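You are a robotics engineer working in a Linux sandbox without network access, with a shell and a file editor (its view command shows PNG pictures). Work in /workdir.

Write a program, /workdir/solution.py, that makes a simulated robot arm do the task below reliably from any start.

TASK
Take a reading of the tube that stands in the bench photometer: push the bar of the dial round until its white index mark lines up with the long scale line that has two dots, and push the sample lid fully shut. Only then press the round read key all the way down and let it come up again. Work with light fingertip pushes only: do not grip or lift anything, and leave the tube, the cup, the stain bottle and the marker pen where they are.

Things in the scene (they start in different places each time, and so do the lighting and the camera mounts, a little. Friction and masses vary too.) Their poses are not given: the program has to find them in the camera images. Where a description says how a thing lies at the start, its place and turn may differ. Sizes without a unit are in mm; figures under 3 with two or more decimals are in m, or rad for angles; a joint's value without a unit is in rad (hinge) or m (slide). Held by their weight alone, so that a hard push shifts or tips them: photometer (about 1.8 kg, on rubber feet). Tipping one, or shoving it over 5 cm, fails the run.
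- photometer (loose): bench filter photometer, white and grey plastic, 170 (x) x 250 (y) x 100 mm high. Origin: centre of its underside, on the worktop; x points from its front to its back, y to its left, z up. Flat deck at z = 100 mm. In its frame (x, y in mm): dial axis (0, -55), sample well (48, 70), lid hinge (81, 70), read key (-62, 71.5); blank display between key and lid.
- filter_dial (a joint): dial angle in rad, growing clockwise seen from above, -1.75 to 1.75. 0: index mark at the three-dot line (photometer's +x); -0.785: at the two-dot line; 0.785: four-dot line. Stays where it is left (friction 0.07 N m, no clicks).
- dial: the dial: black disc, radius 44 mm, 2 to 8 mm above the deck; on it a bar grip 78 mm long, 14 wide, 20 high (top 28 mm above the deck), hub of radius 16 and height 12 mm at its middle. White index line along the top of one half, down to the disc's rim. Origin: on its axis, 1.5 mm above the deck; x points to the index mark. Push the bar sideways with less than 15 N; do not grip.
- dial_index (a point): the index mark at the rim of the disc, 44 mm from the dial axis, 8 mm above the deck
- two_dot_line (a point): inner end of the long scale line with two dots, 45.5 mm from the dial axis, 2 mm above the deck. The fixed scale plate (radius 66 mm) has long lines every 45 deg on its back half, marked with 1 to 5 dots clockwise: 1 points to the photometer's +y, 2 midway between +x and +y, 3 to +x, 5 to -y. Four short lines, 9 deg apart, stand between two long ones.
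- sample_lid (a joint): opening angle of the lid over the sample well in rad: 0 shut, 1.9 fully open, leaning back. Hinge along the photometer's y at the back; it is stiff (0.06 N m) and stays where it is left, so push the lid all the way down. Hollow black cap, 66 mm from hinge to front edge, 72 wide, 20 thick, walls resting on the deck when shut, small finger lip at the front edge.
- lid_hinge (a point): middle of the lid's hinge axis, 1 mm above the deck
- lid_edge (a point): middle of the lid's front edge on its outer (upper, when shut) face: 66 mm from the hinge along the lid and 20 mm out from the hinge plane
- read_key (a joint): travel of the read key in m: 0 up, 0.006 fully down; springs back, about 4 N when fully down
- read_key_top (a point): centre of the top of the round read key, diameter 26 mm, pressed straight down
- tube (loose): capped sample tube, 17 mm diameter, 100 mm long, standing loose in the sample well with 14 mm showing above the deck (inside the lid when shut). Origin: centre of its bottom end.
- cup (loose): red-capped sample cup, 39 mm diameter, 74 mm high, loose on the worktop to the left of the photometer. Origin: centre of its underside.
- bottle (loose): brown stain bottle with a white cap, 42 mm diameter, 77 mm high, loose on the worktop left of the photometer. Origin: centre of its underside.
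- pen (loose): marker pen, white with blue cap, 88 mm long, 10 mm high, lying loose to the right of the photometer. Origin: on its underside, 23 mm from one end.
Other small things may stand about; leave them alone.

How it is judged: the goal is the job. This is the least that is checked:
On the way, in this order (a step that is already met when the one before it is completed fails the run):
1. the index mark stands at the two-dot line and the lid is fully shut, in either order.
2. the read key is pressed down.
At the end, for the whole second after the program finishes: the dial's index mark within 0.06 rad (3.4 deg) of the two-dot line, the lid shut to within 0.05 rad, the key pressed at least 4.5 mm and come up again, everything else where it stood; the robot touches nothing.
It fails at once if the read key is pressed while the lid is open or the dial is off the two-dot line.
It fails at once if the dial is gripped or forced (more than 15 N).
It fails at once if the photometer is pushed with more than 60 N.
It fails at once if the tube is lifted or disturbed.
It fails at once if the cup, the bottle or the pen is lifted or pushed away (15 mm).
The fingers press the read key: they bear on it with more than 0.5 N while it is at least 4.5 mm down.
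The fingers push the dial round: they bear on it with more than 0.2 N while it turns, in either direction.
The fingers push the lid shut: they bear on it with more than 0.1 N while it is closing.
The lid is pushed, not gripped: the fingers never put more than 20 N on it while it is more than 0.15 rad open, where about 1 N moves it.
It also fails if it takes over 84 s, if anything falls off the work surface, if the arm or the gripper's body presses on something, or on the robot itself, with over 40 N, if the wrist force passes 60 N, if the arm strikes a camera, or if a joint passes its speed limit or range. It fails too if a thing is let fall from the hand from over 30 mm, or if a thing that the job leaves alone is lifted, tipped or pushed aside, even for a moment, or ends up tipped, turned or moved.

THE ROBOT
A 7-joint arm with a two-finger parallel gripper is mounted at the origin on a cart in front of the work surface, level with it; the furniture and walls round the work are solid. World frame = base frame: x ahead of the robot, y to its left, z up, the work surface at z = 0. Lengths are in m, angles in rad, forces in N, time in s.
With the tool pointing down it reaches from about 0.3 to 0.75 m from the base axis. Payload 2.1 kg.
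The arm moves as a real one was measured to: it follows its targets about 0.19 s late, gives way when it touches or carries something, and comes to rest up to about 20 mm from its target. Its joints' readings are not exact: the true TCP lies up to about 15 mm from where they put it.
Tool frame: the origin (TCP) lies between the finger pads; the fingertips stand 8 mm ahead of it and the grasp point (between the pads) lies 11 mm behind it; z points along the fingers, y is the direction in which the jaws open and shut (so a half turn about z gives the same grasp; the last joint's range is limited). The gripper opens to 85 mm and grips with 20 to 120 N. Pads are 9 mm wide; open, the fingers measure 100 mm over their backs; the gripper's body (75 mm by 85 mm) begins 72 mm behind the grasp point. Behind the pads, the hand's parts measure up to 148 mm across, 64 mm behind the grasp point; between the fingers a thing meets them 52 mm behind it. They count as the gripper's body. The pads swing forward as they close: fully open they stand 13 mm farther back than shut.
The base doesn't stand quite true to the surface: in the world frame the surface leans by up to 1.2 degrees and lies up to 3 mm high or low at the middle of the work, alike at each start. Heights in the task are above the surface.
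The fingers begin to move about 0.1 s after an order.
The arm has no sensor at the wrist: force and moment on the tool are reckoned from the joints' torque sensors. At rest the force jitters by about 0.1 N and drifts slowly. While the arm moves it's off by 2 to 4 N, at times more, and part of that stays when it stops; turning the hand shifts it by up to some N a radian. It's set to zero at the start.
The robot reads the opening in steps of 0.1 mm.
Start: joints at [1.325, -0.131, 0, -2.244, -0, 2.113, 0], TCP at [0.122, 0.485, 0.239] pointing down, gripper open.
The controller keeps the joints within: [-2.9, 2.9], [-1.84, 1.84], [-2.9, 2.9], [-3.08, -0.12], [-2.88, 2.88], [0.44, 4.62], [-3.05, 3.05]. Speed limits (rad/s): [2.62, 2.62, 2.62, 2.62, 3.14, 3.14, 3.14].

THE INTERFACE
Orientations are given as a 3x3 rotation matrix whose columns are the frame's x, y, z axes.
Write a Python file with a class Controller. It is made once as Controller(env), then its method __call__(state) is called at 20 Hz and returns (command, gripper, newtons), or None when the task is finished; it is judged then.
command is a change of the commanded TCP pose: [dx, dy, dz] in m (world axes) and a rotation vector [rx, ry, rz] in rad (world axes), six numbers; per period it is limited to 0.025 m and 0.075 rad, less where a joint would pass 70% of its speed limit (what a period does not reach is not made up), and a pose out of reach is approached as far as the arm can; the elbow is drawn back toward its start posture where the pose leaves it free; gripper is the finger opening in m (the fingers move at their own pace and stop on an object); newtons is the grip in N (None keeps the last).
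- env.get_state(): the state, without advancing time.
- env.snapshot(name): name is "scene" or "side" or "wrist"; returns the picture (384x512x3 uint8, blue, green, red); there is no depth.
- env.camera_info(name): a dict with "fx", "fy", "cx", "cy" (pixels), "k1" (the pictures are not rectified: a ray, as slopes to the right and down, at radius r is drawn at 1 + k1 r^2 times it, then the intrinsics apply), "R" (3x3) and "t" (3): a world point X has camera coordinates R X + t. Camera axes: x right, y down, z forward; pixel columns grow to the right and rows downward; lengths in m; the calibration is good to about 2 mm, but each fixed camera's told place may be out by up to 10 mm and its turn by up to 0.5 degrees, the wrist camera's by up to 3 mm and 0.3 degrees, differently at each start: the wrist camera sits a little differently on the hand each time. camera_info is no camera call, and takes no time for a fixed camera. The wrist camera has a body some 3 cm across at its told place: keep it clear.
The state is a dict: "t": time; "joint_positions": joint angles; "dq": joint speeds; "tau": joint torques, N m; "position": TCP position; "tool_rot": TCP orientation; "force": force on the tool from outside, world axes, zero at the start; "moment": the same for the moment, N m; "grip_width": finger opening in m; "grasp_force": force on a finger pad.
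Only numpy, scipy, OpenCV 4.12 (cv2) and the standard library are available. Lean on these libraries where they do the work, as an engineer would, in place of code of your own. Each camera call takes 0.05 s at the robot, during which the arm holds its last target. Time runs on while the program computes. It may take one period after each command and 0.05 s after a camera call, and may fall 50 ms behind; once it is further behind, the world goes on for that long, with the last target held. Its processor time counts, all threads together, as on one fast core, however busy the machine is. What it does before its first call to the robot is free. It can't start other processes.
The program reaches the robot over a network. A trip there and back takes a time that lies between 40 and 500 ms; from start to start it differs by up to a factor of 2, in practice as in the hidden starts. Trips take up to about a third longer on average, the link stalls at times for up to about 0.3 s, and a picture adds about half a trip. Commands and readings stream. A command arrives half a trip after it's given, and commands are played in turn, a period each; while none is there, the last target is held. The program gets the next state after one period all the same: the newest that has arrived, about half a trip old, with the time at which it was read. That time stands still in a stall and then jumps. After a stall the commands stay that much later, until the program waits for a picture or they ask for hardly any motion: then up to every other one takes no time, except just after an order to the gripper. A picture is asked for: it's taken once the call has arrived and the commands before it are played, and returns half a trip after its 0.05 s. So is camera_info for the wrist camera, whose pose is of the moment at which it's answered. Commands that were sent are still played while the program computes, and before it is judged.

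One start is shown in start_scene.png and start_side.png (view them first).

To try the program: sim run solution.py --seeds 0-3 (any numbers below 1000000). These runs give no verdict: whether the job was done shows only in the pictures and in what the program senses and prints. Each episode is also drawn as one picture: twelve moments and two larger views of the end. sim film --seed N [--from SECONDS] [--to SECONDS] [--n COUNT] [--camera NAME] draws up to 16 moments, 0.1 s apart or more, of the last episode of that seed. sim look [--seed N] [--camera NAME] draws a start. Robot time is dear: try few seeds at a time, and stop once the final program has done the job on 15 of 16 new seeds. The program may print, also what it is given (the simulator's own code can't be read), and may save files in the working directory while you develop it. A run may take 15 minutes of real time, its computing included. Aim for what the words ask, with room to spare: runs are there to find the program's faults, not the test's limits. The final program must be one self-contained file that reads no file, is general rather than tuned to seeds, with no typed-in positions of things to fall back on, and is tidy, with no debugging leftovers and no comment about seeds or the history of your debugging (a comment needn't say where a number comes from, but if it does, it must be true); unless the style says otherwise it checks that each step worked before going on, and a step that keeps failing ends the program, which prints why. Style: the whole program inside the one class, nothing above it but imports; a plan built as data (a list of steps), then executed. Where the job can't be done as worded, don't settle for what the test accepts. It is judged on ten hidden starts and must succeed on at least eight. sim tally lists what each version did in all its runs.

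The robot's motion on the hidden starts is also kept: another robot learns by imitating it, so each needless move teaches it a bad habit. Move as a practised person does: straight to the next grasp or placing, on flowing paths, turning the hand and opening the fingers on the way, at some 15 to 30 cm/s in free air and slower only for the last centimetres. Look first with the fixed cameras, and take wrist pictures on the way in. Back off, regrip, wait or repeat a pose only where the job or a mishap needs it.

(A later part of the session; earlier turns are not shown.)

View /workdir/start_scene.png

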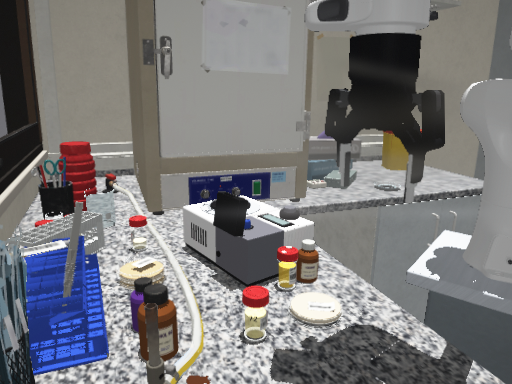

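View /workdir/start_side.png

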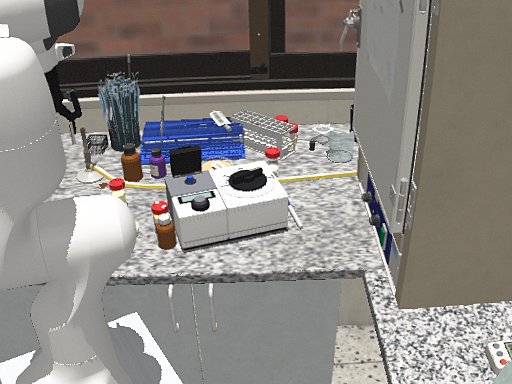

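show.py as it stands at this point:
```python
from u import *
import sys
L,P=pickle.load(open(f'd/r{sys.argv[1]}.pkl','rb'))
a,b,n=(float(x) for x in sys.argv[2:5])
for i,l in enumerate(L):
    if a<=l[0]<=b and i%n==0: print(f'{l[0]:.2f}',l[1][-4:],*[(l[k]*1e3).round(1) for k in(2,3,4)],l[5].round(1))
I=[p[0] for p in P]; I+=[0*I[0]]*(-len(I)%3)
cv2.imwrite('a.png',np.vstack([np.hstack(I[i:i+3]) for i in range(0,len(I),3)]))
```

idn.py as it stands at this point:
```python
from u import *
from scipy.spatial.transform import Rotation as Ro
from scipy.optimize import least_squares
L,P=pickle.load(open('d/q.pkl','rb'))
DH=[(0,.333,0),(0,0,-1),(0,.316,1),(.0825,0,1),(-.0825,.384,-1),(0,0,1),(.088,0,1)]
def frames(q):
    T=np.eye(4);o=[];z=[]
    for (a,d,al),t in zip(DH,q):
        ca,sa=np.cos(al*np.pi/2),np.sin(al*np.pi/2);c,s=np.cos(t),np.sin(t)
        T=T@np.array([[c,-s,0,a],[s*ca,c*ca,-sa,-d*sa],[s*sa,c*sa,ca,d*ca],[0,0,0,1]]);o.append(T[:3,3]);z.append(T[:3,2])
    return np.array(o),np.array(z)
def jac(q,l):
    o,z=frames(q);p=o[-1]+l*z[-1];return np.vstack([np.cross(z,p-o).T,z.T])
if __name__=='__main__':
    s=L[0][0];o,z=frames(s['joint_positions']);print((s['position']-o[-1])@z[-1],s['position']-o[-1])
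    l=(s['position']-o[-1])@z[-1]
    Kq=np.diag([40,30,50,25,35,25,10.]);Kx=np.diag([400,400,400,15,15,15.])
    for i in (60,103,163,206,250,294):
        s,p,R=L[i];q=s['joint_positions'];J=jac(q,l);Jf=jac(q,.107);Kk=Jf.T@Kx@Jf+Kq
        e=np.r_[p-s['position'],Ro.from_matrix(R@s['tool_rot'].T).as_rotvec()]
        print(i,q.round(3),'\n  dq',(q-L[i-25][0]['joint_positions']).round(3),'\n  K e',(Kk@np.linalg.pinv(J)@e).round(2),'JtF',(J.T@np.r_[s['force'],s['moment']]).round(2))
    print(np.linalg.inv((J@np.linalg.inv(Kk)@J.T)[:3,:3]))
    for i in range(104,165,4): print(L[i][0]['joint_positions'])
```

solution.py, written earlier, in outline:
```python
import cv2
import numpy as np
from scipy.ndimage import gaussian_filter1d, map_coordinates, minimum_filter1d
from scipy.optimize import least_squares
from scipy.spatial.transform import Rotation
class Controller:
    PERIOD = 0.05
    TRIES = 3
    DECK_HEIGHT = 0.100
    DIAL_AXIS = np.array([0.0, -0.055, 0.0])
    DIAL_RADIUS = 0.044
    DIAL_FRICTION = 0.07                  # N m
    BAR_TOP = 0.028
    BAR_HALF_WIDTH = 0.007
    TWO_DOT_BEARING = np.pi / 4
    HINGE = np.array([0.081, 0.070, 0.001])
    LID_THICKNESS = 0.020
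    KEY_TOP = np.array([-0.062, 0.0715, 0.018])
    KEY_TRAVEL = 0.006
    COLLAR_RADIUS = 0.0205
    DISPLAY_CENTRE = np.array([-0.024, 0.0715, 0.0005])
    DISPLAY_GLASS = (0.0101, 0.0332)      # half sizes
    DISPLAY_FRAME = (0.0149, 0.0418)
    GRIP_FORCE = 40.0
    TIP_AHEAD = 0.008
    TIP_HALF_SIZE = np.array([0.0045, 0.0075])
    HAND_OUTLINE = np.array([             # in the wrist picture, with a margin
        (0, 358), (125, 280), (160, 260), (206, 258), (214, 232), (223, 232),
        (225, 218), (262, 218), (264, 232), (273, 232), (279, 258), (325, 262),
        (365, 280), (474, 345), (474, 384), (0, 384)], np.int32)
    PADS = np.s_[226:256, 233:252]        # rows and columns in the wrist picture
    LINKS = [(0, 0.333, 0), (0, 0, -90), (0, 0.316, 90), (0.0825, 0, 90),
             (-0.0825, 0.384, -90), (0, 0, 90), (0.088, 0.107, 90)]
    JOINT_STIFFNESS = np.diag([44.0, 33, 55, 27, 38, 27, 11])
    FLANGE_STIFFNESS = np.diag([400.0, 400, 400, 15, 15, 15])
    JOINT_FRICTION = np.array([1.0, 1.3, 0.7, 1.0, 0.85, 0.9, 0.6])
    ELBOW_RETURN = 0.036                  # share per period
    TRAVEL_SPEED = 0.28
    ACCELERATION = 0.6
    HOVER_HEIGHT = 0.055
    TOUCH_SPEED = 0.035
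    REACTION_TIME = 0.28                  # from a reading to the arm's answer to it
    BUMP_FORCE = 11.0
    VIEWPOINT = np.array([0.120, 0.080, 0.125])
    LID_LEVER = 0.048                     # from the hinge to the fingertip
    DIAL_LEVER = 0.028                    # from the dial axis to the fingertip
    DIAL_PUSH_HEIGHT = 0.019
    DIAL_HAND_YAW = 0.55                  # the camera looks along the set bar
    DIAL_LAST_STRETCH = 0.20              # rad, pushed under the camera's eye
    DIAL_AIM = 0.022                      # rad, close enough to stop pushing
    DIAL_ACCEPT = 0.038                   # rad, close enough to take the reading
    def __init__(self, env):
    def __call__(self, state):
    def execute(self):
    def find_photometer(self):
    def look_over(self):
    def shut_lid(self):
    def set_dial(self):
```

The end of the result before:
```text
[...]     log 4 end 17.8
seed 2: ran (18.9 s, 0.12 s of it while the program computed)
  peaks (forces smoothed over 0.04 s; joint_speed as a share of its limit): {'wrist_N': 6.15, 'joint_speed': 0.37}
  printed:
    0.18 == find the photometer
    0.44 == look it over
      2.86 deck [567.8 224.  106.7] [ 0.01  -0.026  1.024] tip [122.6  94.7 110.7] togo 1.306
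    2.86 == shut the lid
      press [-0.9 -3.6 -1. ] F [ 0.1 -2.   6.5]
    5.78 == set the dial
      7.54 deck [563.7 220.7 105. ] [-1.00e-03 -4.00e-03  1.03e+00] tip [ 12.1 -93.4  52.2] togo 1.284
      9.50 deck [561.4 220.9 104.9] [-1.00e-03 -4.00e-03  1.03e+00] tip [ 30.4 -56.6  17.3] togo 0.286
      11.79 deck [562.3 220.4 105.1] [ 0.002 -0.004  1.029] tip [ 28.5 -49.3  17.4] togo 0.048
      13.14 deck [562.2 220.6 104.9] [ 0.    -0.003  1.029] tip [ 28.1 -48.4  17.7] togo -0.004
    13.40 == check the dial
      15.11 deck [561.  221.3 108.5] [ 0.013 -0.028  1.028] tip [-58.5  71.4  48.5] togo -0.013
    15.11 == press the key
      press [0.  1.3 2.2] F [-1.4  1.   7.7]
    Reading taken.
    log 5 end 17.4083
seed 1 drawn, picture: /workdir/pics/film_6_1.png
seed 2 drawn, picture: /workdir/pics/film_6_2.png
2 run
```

```bash
cd /workdir; python3 show.py 5 2.5 20 2
```

View /workdir/a.png

View /workdir/pics/film_6_2.png

```text
2.51 over [120.  80. 125.] [104.5 109.8 125. ] [0.4 0.1 1.5] [-0.8 -0.  -1.4]
2.62  lid [126.   95.2 113.5] [115.1 107.8 112.7] [0.5 0.1 1.6] [-1.4 -0.3  0.2]
3.03  lid [128.4  91.6 109.6] [125.6  95.  111.7] [0.5 0.1 1.6] [-1.5 -1.1 -0.8]
3.12  lid [133.4  84.3 101.6] [126.1  95.5 112.2] [0.5 0.1 1.6] [-1.7 -1.2 -0.9]
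3.23  lid [139.7  74.9  91.1] [126.3  95.4 112.2] [0.5 0.1 1.6] [-1.8 -1.3 -0.4]
3.33  lid [142.6  70.6  82. ] [127.2  94.6 111. ] [0.5 0.1 1.6] [-1.7 -1.   0.6]
3.43  lid [143.   70.   68.3] [129.3  91.4 107.4] [0.5 0.1 1.6] [-1.5 -0.3  1.2]
3.52  lid [142.7  70.   55. ] [132.4  85.8 101.7] [0.5 0.1 1.6] [-2.  -0.6  1.9]
3.62  lid [140.  70.  49.] [136.7  77.   90.7] [0.5 0.1 1.6] [-1.  -1.   2.4]
3.74  lid [132.5  70.   47.5] [139.5  70.6  74.7] [0.5 0.1 1.6] [-1.1  0.2  1.6]
3.83  lid [122.7  70.   47.8] [140.9  68.6  62.4] [0.5 0.1 1.6] [-0.3  0.4  1.7]
3.93  lid [112.8  70.   48.3] [141.3  68.   49. ] [0.5 0.1 1.6] [ 0.  -0.4  1.2]
4.03  lid [103.   70.   49.9] [139.3  68.7  42.6] [0.5 0.1 1.6] [-0.2 -0.7  0.3]
4.13  lid [93.3 70.  52. ] [134.5  67.9  39.5] [0.5 0.1 1.6] [ 0.6 -0.8  0.9]
4.22  lid [83.5 70.  52.5] [128.3  66.5  39.6] [0.5 0.1 1.6] [0.9 0.3 0.6]
4.32  lid [73.7 70.  51.2] [119.1  65.   41.7] [0.5 0.1 1.6] [ 1.3 -1.2 -0.2]
4.43  lid [64.3 70.  48. ] [107.6  64.2  45.4] [0.5 0.1 1.6] [ 2.9 -0.9  0.1]
4.53  lid [55.8 70.  43.1] [98.8 64.2 48.1] [0.5 0.1 1.6] [ 2.3 -0.4  0.8]
4.63  lid [48.3 70.  36.7] [90.  64.2 49.4] [0.5 0.1 1.6] [ 2.8 -0.9  2.2]
4.73  lid [42.5 70.  29.9] [82.  64.2 50.1] [0.5 0.1 1.6] [ 3.2 -1.6  3.3]
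4.83  lid [40.2 70.  26.4] [73.5 64.2 49.6] [0.5 0.1 1.6] [ 2.3 -1.3  4.8]
4.93  lid [38.7 70.  23.3] [64.2 64.3 46.8] [0.5 0.1 1.6] [ 0.7 -0.8  5.3]
5.03  lid [37.5 70.  21. ] [55.4 64.4 41.8] [0.5 0.1 1.6] [ 0.6 -0.9  4.4]
5.13  lid [37.5 70.  21. ] [46.3 64.5 34.7] [0.5 0.1 1.6] [-1.6 -1.5  4. ]
5.22  lid [37.5 70.  21. ] [41.5 64.5 29.5] [0.5 0.1 1.6] [-2.5 -1.3  4.2]
5.33  lid [37.5 70.  21. ] [37.6 64.6 23.8] [0.5 0.1 1.6] [-1.3 -1.6  2.7]
5.43  lid [37.5 70.  21. ] [36.7 65.3 21.3] [0.5 0.1 1.6] [-1.  -0.9  3.3]
5.52  lid [37.5 70.  21. ] [36.6 66.  20.4] [0.5 0.1 1.6] [-1.3 -1.1  3.4]
5.62  lid [37.5 70.  21. ] [36.6 66.4 20.1] [0.5 0.1 1.6] [-1.6 -1.1  4.6]
5.72  lid [37.5 70.  21. ] [36.6 66.4 20. ] [0.5 0.1 1.6] [-1.6 -1.1  5.7]
5.82 dial [37.5 70.  23.8] [36.6 66.4 20. ] [0.5 0.1 1.6] [-1.6 -1.1  6.7]
5.92 dial [37.5 70.  32.3] [36.5 66.4 20. ] [0.5 0.1 1.6] [-1.7 -0.9  7.2]
6.03 dial [37.4 69.1 44.7] [36.6 66.4 20.1] [0.5 0.1 1.6] [-1.2 -1.3  5. ]
6.14 dial [36.8 65.4 51.6] [37.5 67.7 20.3] [0.5 0.1 1.6] [-0.8 -0.6  1.1]
6.23 dial [35.4 56.9 54.5] [38.5 69.8 21.9] [0.5 0.1 1.6] [-0.7 -1.4 -0.5]
6.33 dial [32.8 40.9 55. ] [39.3 71.  28.5] [0.5 0.1 1.6] [-0.9 -1.9 -2.3]
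6.42 dial [29.3 18.8 55. ] [40.1 69.8 38. ] [0.4 0.1 1.5] [-0.3  0.4 -1.4]
6.53 dial [25.  -7.7 55. ] [39.8 64.6 48.1] [0.2 0.2 1.7] [-1.1  1.3 -0.2]
6.62 dial [ 20.7 -34.4  55. ] [38.  55.7 52.9] [0.1 0.3 2. ] [ 0.3  2.7 -0.3]
6.72 dial [ 17.1 -56.8  55. ] [33.2 40.3 55.5] [0.1 0.3 2. ] [ 1.   1.8 -0.9]
6.83 dial [ 14.4 -73.6  55. ] [26.3 16.  56.6] [0.1 0.3 1.8] [-0.5  1.5  0.6]
6.93 dial [ 12.6 -84.8  55. ] [ 19.4 -11.   56.8] [0.2 0.3 1.7] [-0.   1.6 -0.1]
7.01 dial [ 11.7 -90.3  55. ] [ 14.5 -31.6  56.5] [0.2 0.3 1.5] [-1.2  0.1  1.2]
7.13 dial [ 11.6 -91.1  55. ] [  8.  -61.1  55.4] [0.3 0.2 1.5] [0.3 0.2 0.4]
7.22 dial [ 11.6 -91.1  55. ] [  5.7 -75.3  54.2] [0.5 0.2 1.6] [-0.6  1.2  0.4]
7.59 dial [ 14.4 -93.1  53.1] [ 13.4 -94.1  52.1] [0.6 0.2 2.3] [-0.8  0.6 -0.1]
7.68 dial [ 13.1 -91.8  45. ] [ 14.3 -93.5  52.7] [0.7 0.2 2.9] [-1.4  0.3 -0.8]
7.78 dial [ 12.4 -91.   37.1] [ 14.7 -93.4  53. ] [0.7 0.3 3.1] [-1.3  0.2 -0.9]
7.88 dial [ 12.3 -90.9  30.3] [ 14.6 -93.3  52.6] [0.7 0.3 3.1] [-1.4  0.1 -0.7]
7.99 dial [ 12.4 -90.8  23.6] [ 14.3 -93.2  49.6] [0.7 0.3 3.1] [-0.7 -0.6  1.3]
8.09 dial [ 13.3 -89.1  19.6] [ 13.7 -92.6  43.1] [0.6 0.4 3.2] [ 0.2 -0.1  2.1]
8.19 dial [ 15.4 -85.4  19. ] [ 13.  -91.8  34.8] [0.6 0.5 3.2] [-0.2 -0.3  1. ]
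8.29 dial [ 18.1 -81.5  19. ] [ 12.8 -91.2  26.7] [0.6 0.5 3.2] [-0.2 -0.   0.7]
8.38 dial [ 21.6 -78.3  19. ] [ 13.  -90.4  20.7] [0.6 0.5 3.2] [-0.2 -0.8  0.8]
8.49 dial [ 25.  -74.8  19. ] [ 14.4 -87.5  16.9] [0.6 0.5 3.5] [-1.2 -2.5  0.2]
8.60 dial [ 27.7 -70.8  19. ] [ 18.1 -83.   16.2] [0.6 0.5 4. ] [-3.7 -3.9  0. ]
8.70 dial [ 29.8 -66.4  19. ] [ 20.5 -80.3  16.2] [0.6 0.5 4.5] [-5.  -3.   0.3]
8.79 dial [ 31.  -61.8  19. ] [ 22.6 -78.   16.1] [0.6 0.5 5. ] [-5.  -4.5 -0.2]
8.89 dial [ 31.5 -57.   19. ] [ 25.  -75.2  16.1] [0.6 0.5 5.5] [-3.7 -4.8 -0.1]
8.97 dial [ 31.5 -52.6  19. ] [ 26.8 -72.2  16.2] [0.6 0.5 6. ] [-2.9 -5.1 -0.6]
9.09 dial [ 31.4 -51.7  19. ] [ 28.5 -67.3  16.3] [0.6 0.5 6.2] [-2.4 -4.4 -0.3]
9.19 dial [ 31.4 -51.7  19. ] [ 29.2 -62.9  16.5] [0.6 0.5 6.2] [-3.1 -5.1 -1. ]
9.55 dial [ 32.3 -53.2  19.1] [ 30.4 -55.8  17.4] [0.6 0.5 6.2] [-1.4 -3.8 -1. ]
9.62 dial [ 32.1 -52.6  19.1] [ 30.4 -55.8  17.4] [0.6 0.5 6.2] [-1.3 -3.8 -1.1]
9.75 dial [ 32.  -52.3  19.1] [ 30.4 -55.8  17.4] [0.6 0.5 6.2] [-1.2 -3.8 -0.8]
9.85 dial [ 31.7 -51.6  19.1] [ 30.4 -55.8  17.4] [0.6 0.5 6.2] [-1.1 -3.8 -1. ]
9.94 dial [ 31.5 -51.   19.1] [ 30.3 -55.7  17.4] [0.6 0.5 6.2] [-1.1 -3.8 -1.1]
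10.05 dial [ 31.3 -50.5  19.1] [ 30.3 -55.5  17.4] [0.6 0.5 6.2] [-1.1 -4.  -1. ]
10.12 dial [ 31.1 -50.   19.1] [ 30.2 -55.2  17.4] [0.6 0.5 6.2] [-1.  -4.3 -1.3]
10.24 dial [ 30.9 -49.6  19.1] [ 30.1 -54.8  17.4] [0.6 0.5 6.2] [-1.1 -4.5 -1.5]
10.36 dial [ 30.8 -49.2  19.1] [ 30.  -54.3  17.4] [0.6 0.5 6.2] [-0.8 -4.7 -1.7]
10.45 dial [ 30.6 -48.9  19.1] [ 29.9 -54.   17.4] [0.6 0.5 6.2] [-0.8 -4.7 -1.7]
10.55 dial [ 30.5 -48.6  19.1] [ 29.8 -53.6  17.4] [0.6 0.5 6.2] [-0.9 -4.6 -1.7]
10.65 dial [ 30.3 -48.3  19.1] [ 29.6 -53.2  17.4] [0.6 0.5 6.2] [-0.7 -4.8 -1.7]
10.75 dial [ 30.2 -48.1  19.1] [ 29.5 -52.9  17.5] [0.6 0.5 6.2] [-0.5 -5.  -1.8]
10.84 dial [ 30.1 -47.8  19.1] [ 29.4 -52.6  17.5] [0.6 0.5 6.2] [-0.8 -5.  -1.7]
10.95 dial [ 29.9 -47.5  19.1] [ 29.3 -52.3  17.5] [0.6 0.5 6.2] [-0.7 -5.3 -1.9]
11.04 dial [ 29.8 -47.3  19.1] [ 29.2 -52.1  17.5] [0.6 0.5 6.2] [-0.8 -5.3 -1.9]
11.16 dial [ 29.6 -47.   19.1] [ 29.1 -51.7  17.5] [0.6 0.5 6.2] [-0.5 -5.3 -1.7]
11.26 dial [ 29.5 -46.8  19.1] [ 29.  -51.5  17.5] [0.6 0.5 6.2] [-0.5 -5.3 -1.5]
11.35 dial [ 29.3 -46.5  19.1] [ 28.9 -51.2  17.5] [0.6 0.5 6.2] [-0.6 -5.4 -1.5]
11.45 dial [ 30.7 -47.8  19.1] [ 28.8 -51.   17.5] [0.6 0.5 6.2] [-0.9 -5.2 -1.5]
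11.53 dial [ 30.5 -46.6  19. ] [ 28.7 -49.7  17.4] [0.6 0.5 6.2] [-0.8 -5.3 -1.5]
11.89 dial [ 30.4 -46.3  19. ] [ 28.5 -49.3  17.5] [0.6 0.5 6.2] [-0.8 -5.4 -1.5]
12.00 dial [ 30.2 -46.   19. ] [ 28.5 -49.3  17.4] [0.6 0.5 6.2] [-0.7 -5.4 -1.4]
12.07 dial [ 30.1 -45.8  19. ] [ 28.5 -49.3  17.4] [0.6 0.5 6.2] [-0.8 -5.5 -1.6]
12.19 dial [ 29.9 -45.5  19. ] [ 28.5 -49.3  17.4] [0.6 0.5 6.2] [-0.7 -5.4 -1.5]
12.28 dial [ 29.8 -45.2  19. ] [ 28.5 -49.3  17.4] [0.6 0.5 6.2] [-0.8 -5.5 -1.5]
12.38 dial [ 29.7 -45.   19. ] [ 28.5 -49.3  17.4] [0.6 0.5 6.2] [-0.8 -5.6 -1.5]
12.49 dial [ 29.5 -44.7  19. ] [ 28.5 -49.2  17.4] [0.6 0.5 6.2] [-1.  -5.6 -1.4]
12.60 dial [ 29.4 -44.5  19. ] [ 28.5 -49.2  17.4] [0.6 0.5 6.2] [-1.  -5.6 -1.5]
12.69 dial [ 29.2 -44.2  19. ] [ 28.4 -49.   17.4] [0.6 0.5 6.2] [-1.1 -5.7 -1.2]
12.79 dial [ 30.6 -45.5  19. ] [ 28.3 -48.8  17.4] [0.6 0.5 6.2] [-1.  -5.6 -1.3]
12.89 dial [ 30.7 -46.4  19.5] [ 28.1 -48.8  17.7] [0.6 0.5 6.2] [-1.  -5.5 -1.3]
13.30 dial [ 32.7 -51.3  20.9] [ 28.2 -48.4  17.7] [0.6 0.5 6.2] [-1.2 -5.3 -1. ]
13.40 dial [ 33.8 -54.   22.6] [ 28.2 -48.4  17.7] [0.6 0.5 6.2] [-1.3 -5.4 -0.9]
13.50 dial [ 33.8 -54.   28.4] [ 28.3 -48.5  17.9] [0.6 0.5 6.2] [-1.3 -3.2 -0.6]
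13.59 dial [ 33.6 -53.8  39.9] [ 29.3 -49.   18.9] [0.6 0.5 6.2] [-2.  -1.2 -1.1]
13.70 dial [ 32.1 -51.8  49.5] [ 31.3 -50.3  22.6] [0.6 0.5 6.2] [-0.7 -1.5 -1.8]
13.80 dial [ 28.2 -46.7  53.4] [ 32.8 -51.5  26.9] [0.6 0.5 6.2] [-0.4 -1.3 -2.5]
13.89 dial [ 19.9 -35.8  53.9] [ 34.  -52.3  32.3] [0.6 0.5 6.2] [-0.3 -1.2 -2.3]
14.00 dial [  7.3 -19.3  53.1] [ 34.5 -52.5  41.3] [0.6 0.5 6.2] [ 0.1 -0.5 -2.6]
14.10 dial [-8.8  1.7 51.9] [ 34.3 -51.6  49.8] [0.5 0.5 6.2] [ 0.5 -1.3 -1.1]
14.20 dial [-25.6  23.8  50.7] [ 31.4 -46.7  54.8] [0.3 0.4 5.9] [ 1.4 -2.4 -0. ]
14.30 dial [-40.   42.6  49.6] [ 24.1 -36.1  55.4] [0.3 0.4 5.7] [ 2.1 -1.6  0.8]
14.39 dial [-50.8  56.8  48.8] [ 14.4 -21.9  53.6] [0.2 0.3 5.7] [ 1.4 -2.3  1.2]
14.50 dial [-57.9  66.2  48.3] [-0.3 -0.2 51. ] [0.2 0.3 5.7] [ 0.4 -2.1 -0.7]
14.60 dial [-61.5  70.8  48. ] [-15.5  21.6  49.6] [0.1 0.3 5.9] [ 1.8 -1.1  0.2]
14.70 dial [-62.   71.5  48. ] [-30.3  41.5  49.5] [0.1 0.2 6. ] [-0.4 -1.7 -1.4]
14.80 dial [-62.   71.5  48. ] [-43.   56.8  50.1] [-0.   0.2  5.9] [-0.4  0.6 -1.1]
15.16  key [-61.1  70.8  42.3] [-60.1  72.8  48.4] [0.  0.  5.2] [ 1.   0.7 -0. ]
15.26  key [-61.4  71.   35.3] [-60.3  72.9  48. ] [-0.1 -0.2  4.7] [1.  0.1 0. ]
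15.36  key [-61.7  71.3  27.8] [-60.3  72.9  47.7] [-0.2 -0.5  4.2] [1.2 0.4 0.2]
15.46  key [-62.   71.5  22. ] [-60.3  72.8  46.9] [-0.3 -0.7  3.8] [1.  0.4 1.5]
15.56  key [-62.   71.5  18.5] [-60.4  72.8  43.6] [-0.3 -0.7  3.8] [0.3 1.  2.6]
15.64  key [-62.   71.5  15. ] [-60.7  72.8  38.2] [-0.3 -0.7  3.8] [0.2 0.6 2. ]
15.76  key [-62.   71.5  12. ] [-61.3  72.9  28.4] [-0.3 -0.7  3.8] [-0.2  0.5  0.6]
15.87  key [-62.   71.5  12. ] [-61.8  72.9  20.6] [-0.3 -0.7  3.8] [0.7 0.8 1. ]
15.96  key [-62.   71.5  12. ] [-61.8  72.8  16.9] [-0.3 -0.7  3.8] [0.1 1.8 4.3]
16.06  key [-62.   71.5  12. ] [-61.8  72.8  15.5] [-0.3 -0.7  3.8] [-0.2  2.1  5.7]
16.16  key [-62.   71.5  12. ] [-61.9  72.8  15.2] [-0.3 -0.7  3.8] [0.2 2.  5.9]
16.26  key [-62.   71.5  12. ] [-62.   72.9  14.7] [-0.3 -0.7  3.8] [0.5 1.6 5.8]
16.36  key [-62.   71.5  12. ] [-62.   72.8  14.2] [-0.3 -0.7  3.8] [0.7 1.7 6.9]
16.46  key [-62.   71.5  12. ] [-62.   72.8  14.2] [-0.3 -0.7  3.8] [0.3 2.  7.5]
16.56  key [-62.   71.5  14.8] [-62.   72.8  14.2] [-0.3 -0.7  3.8] [0.4 1.8 7.6]
16.66  key [-62.   71.5  23. ] [-62.   72.9  14.1] [-0.3 -0.7  3.8] [0.5 1.7 7.8]
16.76  key [-62.   71.5  36.3] [-62.   72.9  14.1] [-0.3 -0.7  3.8] [0.4 1.6 7.9]
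16.79  key [-62.   71.5  50.7] [-61.9  72.8  14.2] [-0.3 -0.7  3.8] [0.3 1.5 6.2]
16.96  key [-62.   71.5  64. ] [-61.8  72.9  17.5] [-0.3 -0.7  3.8] [-0.3  0.5  1.4]
17.05  key [-62.   71.5  72.2] [-61.4  72.8  23.5] [-0.3 -0.7  3.8] [-0.3 -0.2 -1.7]
17.13  key [-62.   71.5  75. ] [-60.7  72.5  28.3] [-0.3 -0.8  3.8] [-0.4 -0.  -2.5]
17.19  key [-62.   71.5  75. ] [-60.8  72.6  32.1] [-0.3 -0.8  3.8] [-0.2  0.1 -3. ]
17.36  key [-62.   71.5  75. ] [-60.1  72.7  49.9] [-0.4 -0.8  3.8] [-0.3  0.3 -1.4]
```

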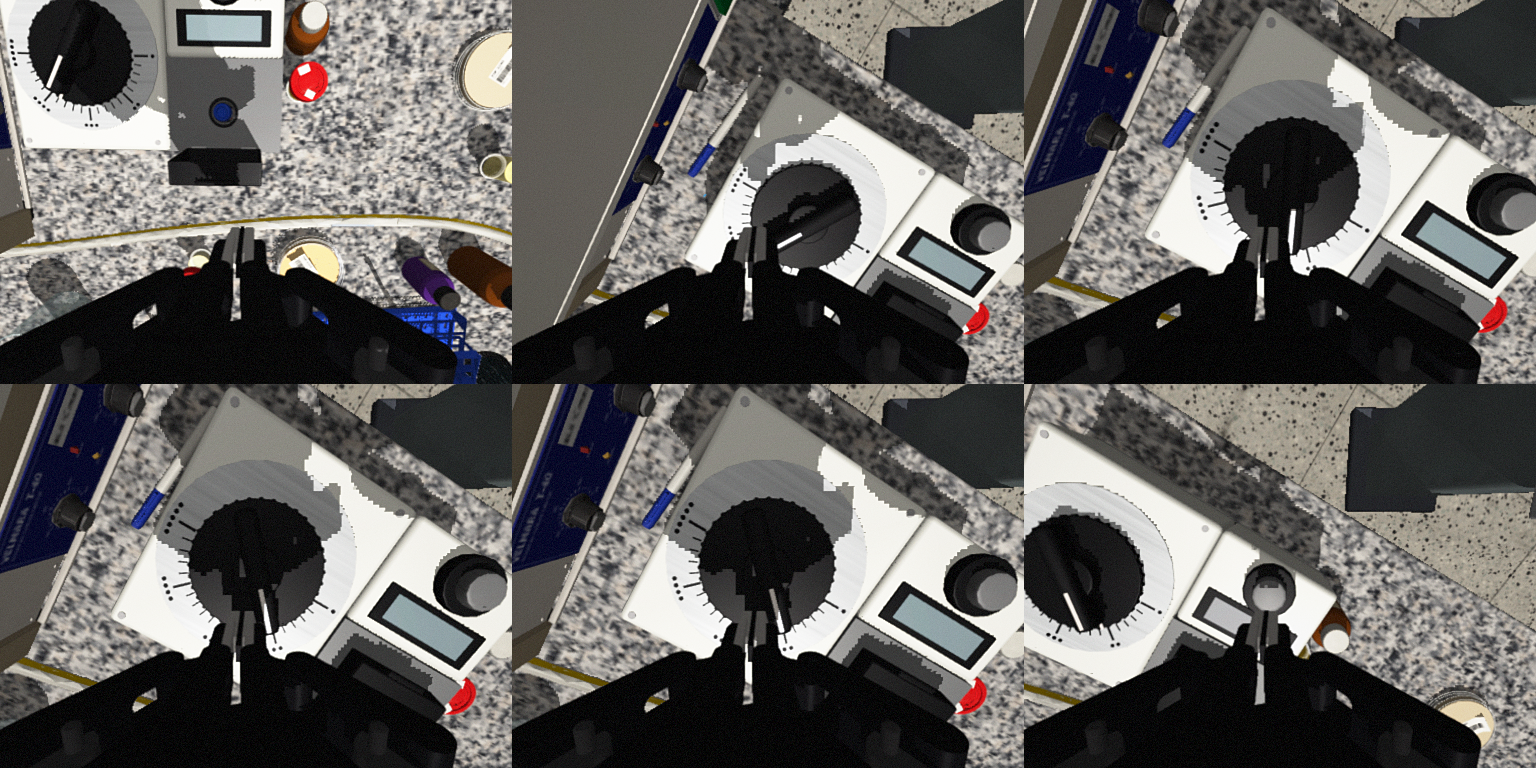

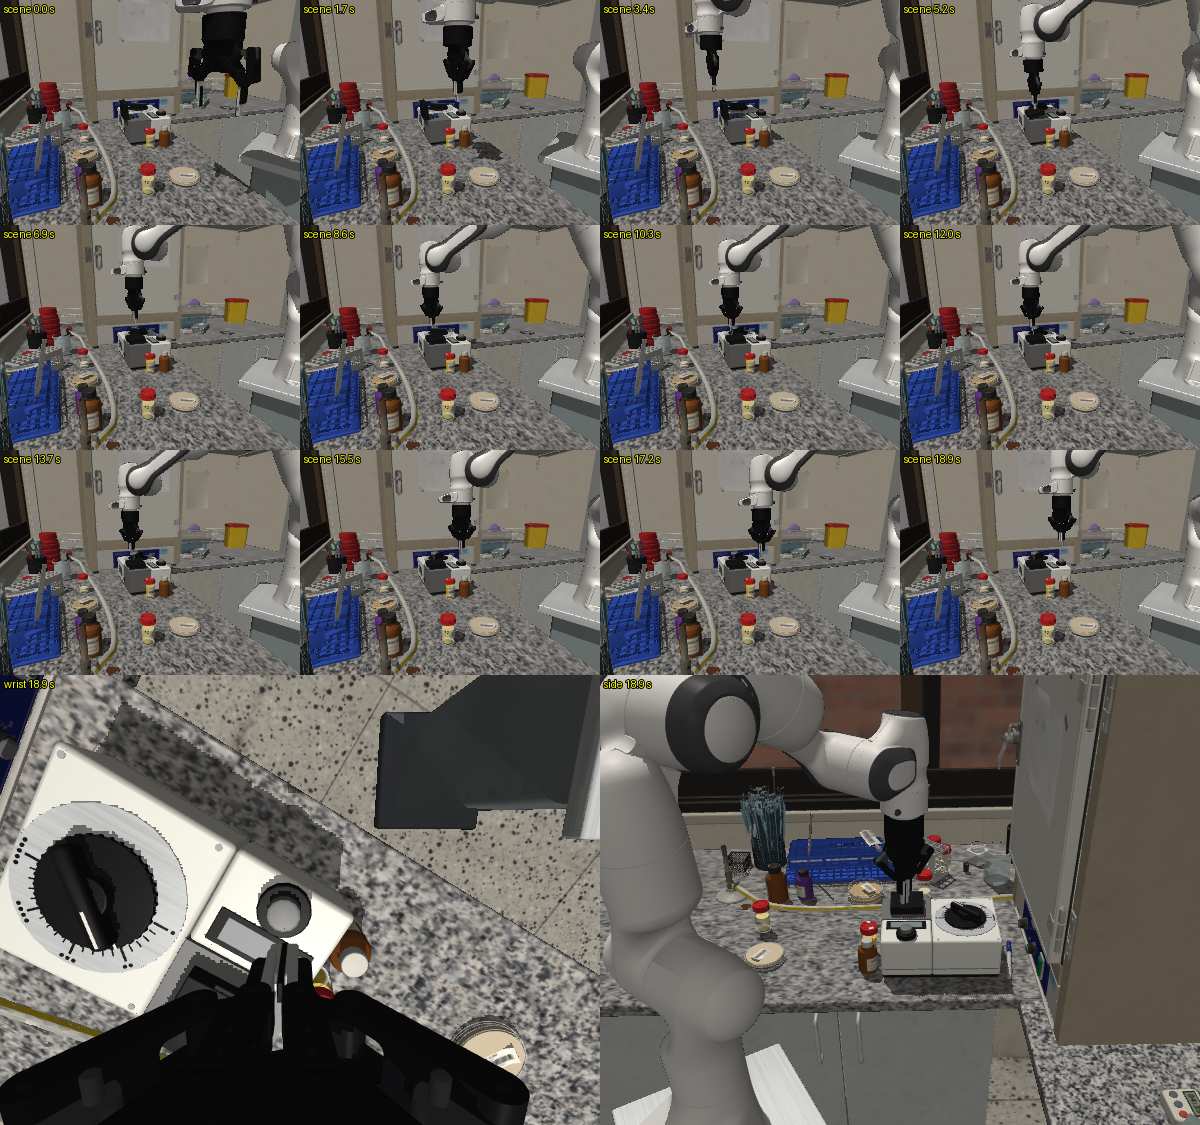

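```bash
cd /workdir; cat > t4.py <<'E'
from idn import *
from scipy.interpolate import CubicHermiteSpline as H
from scipy.ndimage import map_coordinates
import sys
for k in sys.argv[1:]:
    L_,P_=pickle.load(open(f'd/r{k}.pkl','rb'))
    for im,c,tip,b,a,R,p,be in P_:
        v=[jac(s['joint_positions'],.2904)[:3]@s['dq'] for s in (b,a)]
        h=H([b['t'],a['t']],[b['position'],a['position']],v);used=tip-.008*a['tool_rot'][:,2]
        # key height
        g=np.log(cv2.GaussianBlur(im.mean(2),(0,0),.6)+15);eye=R.T@(-c['R'].T@c['t']-p);K0=np.array([-.062,.0715,0]);d=K0-eye;an=np.arctan2(d[1],d[0])+np.linspace(-1,1,25);n=np.c_[np.cos(an),np.sin(an),0*an]
        zs=np.arange(.008,.026,.0005);S=lambda r:map_coordinates(g,np.moveaxis(proj(c,(K0+r*n+zs[:,None,None]*[0,0,1])@R.T+p),-1,0)[::-1],order=1)
        sc=np.median(S(.012)-S(.014),1)
        print(k,f"dt {a['t']-b['t']:.2f} v {np.linalg.norm(v[0])*1e3:.0f} {np.linalg.norm(v[1])*1e3:.0f}",*[((p+h(a['t']-dl)-used)*1e3).round(1) for dl in (0,.05,.1,.15)],'key',zs[sc.argmax()].round(4),sc.max().round(2))
L_,P_=pickle.load(open('d/r5.pkl','rb'))
cv2.imwrite('a.png',np.hstack([cv2.resize(P_[i][0][:330,:260],None,fx=3,fy=3) for i in (1,2)]))
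E
python3 t4.py 3 4 5
```

View /workdir/a.png

```text
3 dt 0.23 v 138 24 [562.  236.5 108.3] [560.4 236.1 108.5] [557.7 236.3 108.8] [553.8 237.1 109.2] key 0.008 0.0
3 dt 0.22 v 103 25 [557.8 233.8 105.3] [557.  233.  105.6] [555.5 232.7 106. ] [553.2 233.3 106.7] key 0.015 0.01
3 dt 0.23 v 62 11 [554.2 235.8 105.1] [554.8 235.2 105.3] [555.7 234.1 105.6] [556.7 232.5 106. ] key 0.008 0.0
3 dt 0.22 v 26 15 [556.  232.8 106.3] [555.8 233.6 106.1] [555.8 234.4 105.9] [555.9 235.3 105.7] key 0.016 0.02
3 dt 0.21 v 93 13 [558.5 232.5 105.8] [557.6 233.  105.9] [556.1 234.1 105.7] [554.  235.9 104.9] key 0.0165 0.04
3 dt 0.22 v 31 2 [555.5 234.  104.9] [555.6 234.  105.1] [555.8 234.  105.5] [556.2 234.1 106.3] key 0.008 0.0
3 dt 0.23 v 5 7 [555.5 234.  105.2] [555.7 234.  105.4] [555.9 234.  105.5] [556.1 234.1 105.7] key 0.0165 0.48
3 dt 0.22 v 4 3 [555.8 234.1 105.9] [555.8 234.1 105.9] [555.9 234.1 105.9] [556.  234.1 105.9] key 0.016 0.01
3 dt 0.21 v 28 20 [557.4 234.3 108. ] [557.  234.1 106.9] [556.5 233.9 105.6] [555.8 233.6 104.1] key 0.0165 0.06
3 dt 0.22 v 9 1 [556.1 234.2 105.6] [556.1 234.1 105.6] [556.  234.1 105.4] [555.9 234.  105.4] key 0.017 0.23
3 dt 0.24 v 6 2 [555.7 234.  105.5] [555.8 234.1 105.5] [555.8 234.2 105.7] [556.  234.2 105.8] key 0.016 0.02
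4 dt 0.23 v 140 19 [561.7 236.8 108.2] [560.4 236.3 108.4] [557.9 236.4 108.7] [554.1 237.  109.2] key 0.008 0.0
4 dt 0.23 v 94 24 [557.4 234.9 105.6] [557.  233.8 105.7] [556.  233.2 105.9] [554.2 233.2 106.3] key 0.0155 0.02
4 dt 0.22 v 40 8 [554.4 234.6 106. ] [555.  234.5 106. ] [556.1 234.1 106. ] [557.5 233.4 105.9] key 0.017 0.02
4 dt 0.22 v 3 4 [555.7 234.4 106.3] [555.6 234.5 106.2] [555.7 234.4 106.2] [555.8 234.4 106.3] key 0.016 0.02
4 dt 0.22 v 2 1 [555.6 234.6 106. ] [555.6 234.6 106. ] [555.7 234.6 106. ] [555.8 234.6 106. ] key 0.016 0.02
4 dt 0.23 v 137 18 [552.9 235.2 109.9] [554.1 235.8 109.8] [556.2 236.8 109.6] [559.5 238.1 109.3] key 0.016 0.56
5 dt 0.24 v 136 21 [569.4 223.9 106.5] [568.3 223.2 106.6] [566.1 222.8 107. ] [562.6 222.9 107.5] key 0.008 0.0
5 dt 0.27 v 109 21 [564.8 220.5 104.8] [564.4 219.5 104.8] [563.4 218.9 105. ] [561.8 218.8 105.4] key 0.0155 0.02
5 dt 0.26 v 44 6 [560.8 221.2 105. ] [561.2 221.  105. ] [562.  220.5 104.9] [563.1 219.8 104.7] key 0.016 0.52
5 dt 0.26 v 2 2 [562.3 220.4 105.1] [562.3 220.4 105.2] [562.4 220.4 105.2] [562.5 220.3 105.2] key 0.016 0.02
5 dt 0.25 v 3 2 [562.1 220.6 104.9] [562.2 220.6 104.9] [562.2 220.5 104.8] [562.3 220.4 104.8] key 0.0165 0.03
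5 dt 0.26 v 138 14 [559.5 220.7 108.6] [560.4 221.2 108.7] [562.  222.  108.5] [564.6 223.1 108.3] key 0.017 0.64
```

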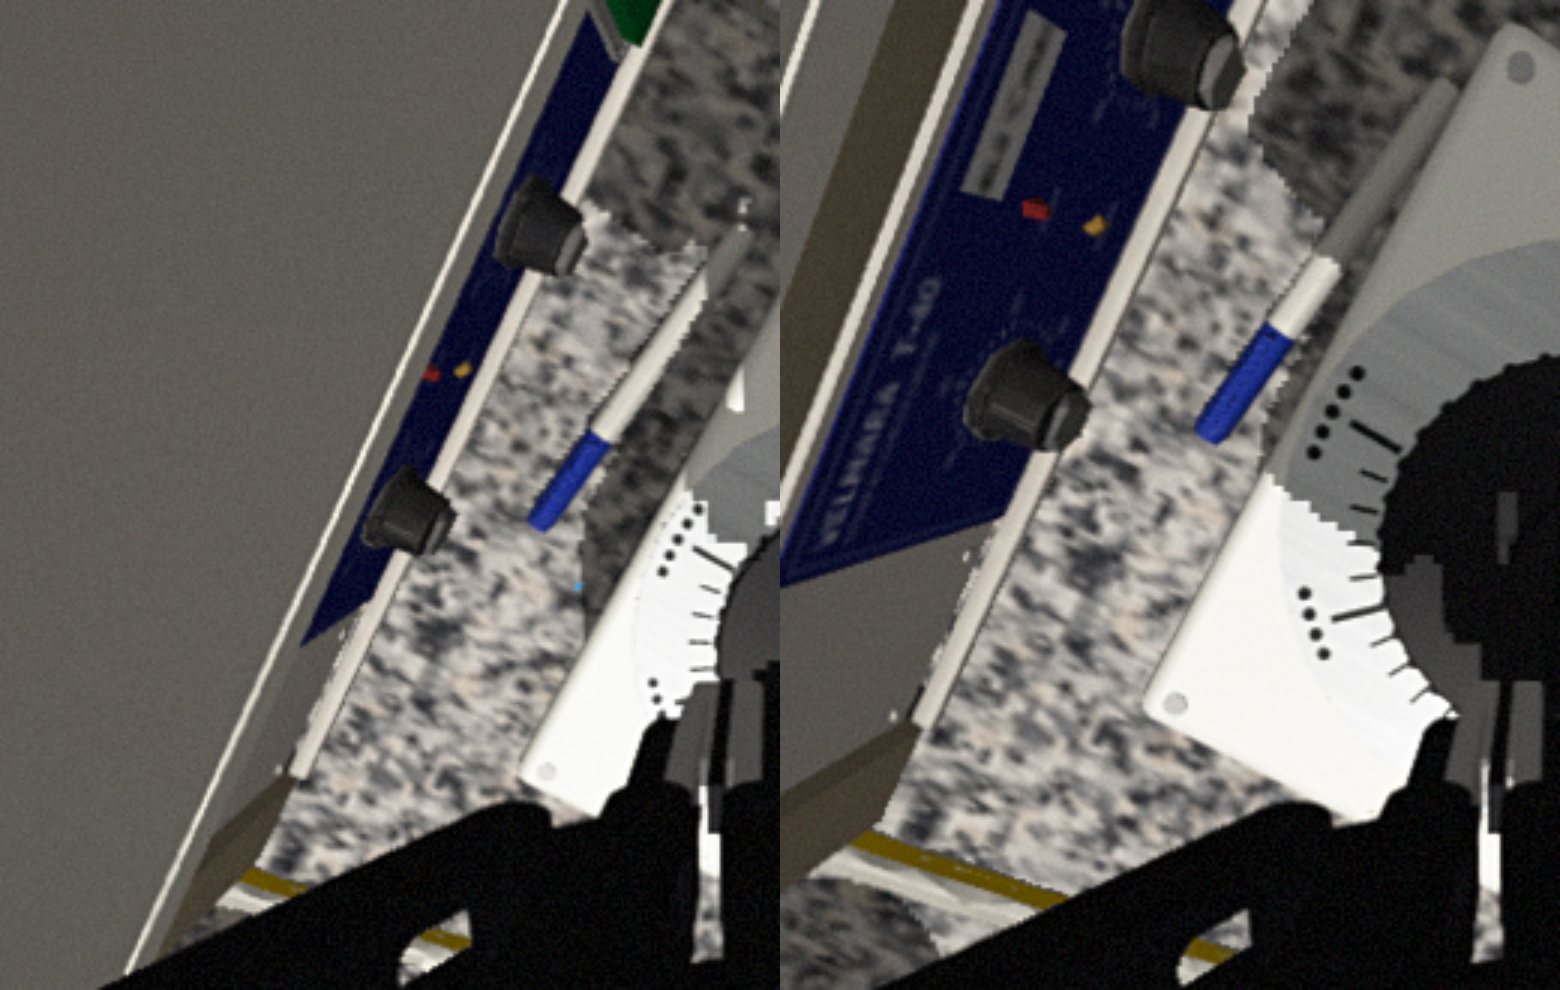

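```bash
cd /workdir; cat > t5.py <<'E'
from idn import *
from solution import Controller
L_,P_=pickle.load(open('d/r5.pkl','rb'))
for z in (.08,.1,.12,.14,.16):
    A=back(P_[1][1],[(186,0),(43,322)],z);B=back(P_[2][1],[(55,0),(0,125)],z);d=A[1]-A[0];d/=np.linalg.norm(d);n=np.array([-d[1],d[0],0])
    R,p=P_[2][5:7];print(z,np.degrees(np.arctan2(d[1],d[0])).round(1),((B-A[0])@n).round(4),'dial',((R@[0,-.055,0]+p-A[0])@n).round(4),A[0])
D=pickle.load(open('d/p0.pkl','rb'))
class E:
    def get_state(s): return D['st']
    def camera_info(s,n): return D[n][1]
C=Controller(E());o=[]
for k in (4,5):
  L_,P_=pickle.load(open(f'd/r{k}.pkl','rb'))
  for i,x0 in ((3,150),(5,0)):
    im,c,tip,b,a,R,p,be=P_[i];C.deck_rot,C.deck_pos=R,p
    r=cv2.resize((255*(im/255.)**.6).astype('u1'),None,fx=3,fy=3,interpolation=cv2.INTER_CUBIC)
    for u in proj(c,C.deck_edges(C.to_deck(-c['R'].T@c['t']))[0]@R.T+p): cv2.circle(r,tuple(((u+.5)*3-.5).round().astype(int)),1,(0,0,255),-1)
    o.append(r[300:900,x0*3:x0*3+(1080 if x0 else 900)])
cv2.imwrite('a.png',np.vstack([np.hstack(o[:2]),np.hstack(o[2:])]))
E
python3 t5.py
```

View /workdir/a.png

```text
0.08 60.0 [-0.0224 -0.0278] dial 0.1528 [0.6904 0.0286 0.08  ]
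0.1 60.0 [-0.0159 -0.0208] dial 0.146 [0.6863 0.0352 0.1   ]
0.12 60.0 [-0.0094 -0.0138] dial 0.1392 [0.6823 0.0419 0.12  ]
0.14 60.0 [-0.0029 -0.0068] dial 0.1324 [0.6783 0.0485 0.14  ]
0.16 60.0 [0.0037 0.0002] dial 0.1256 [0.6743 0.0551 0.16  ]
```

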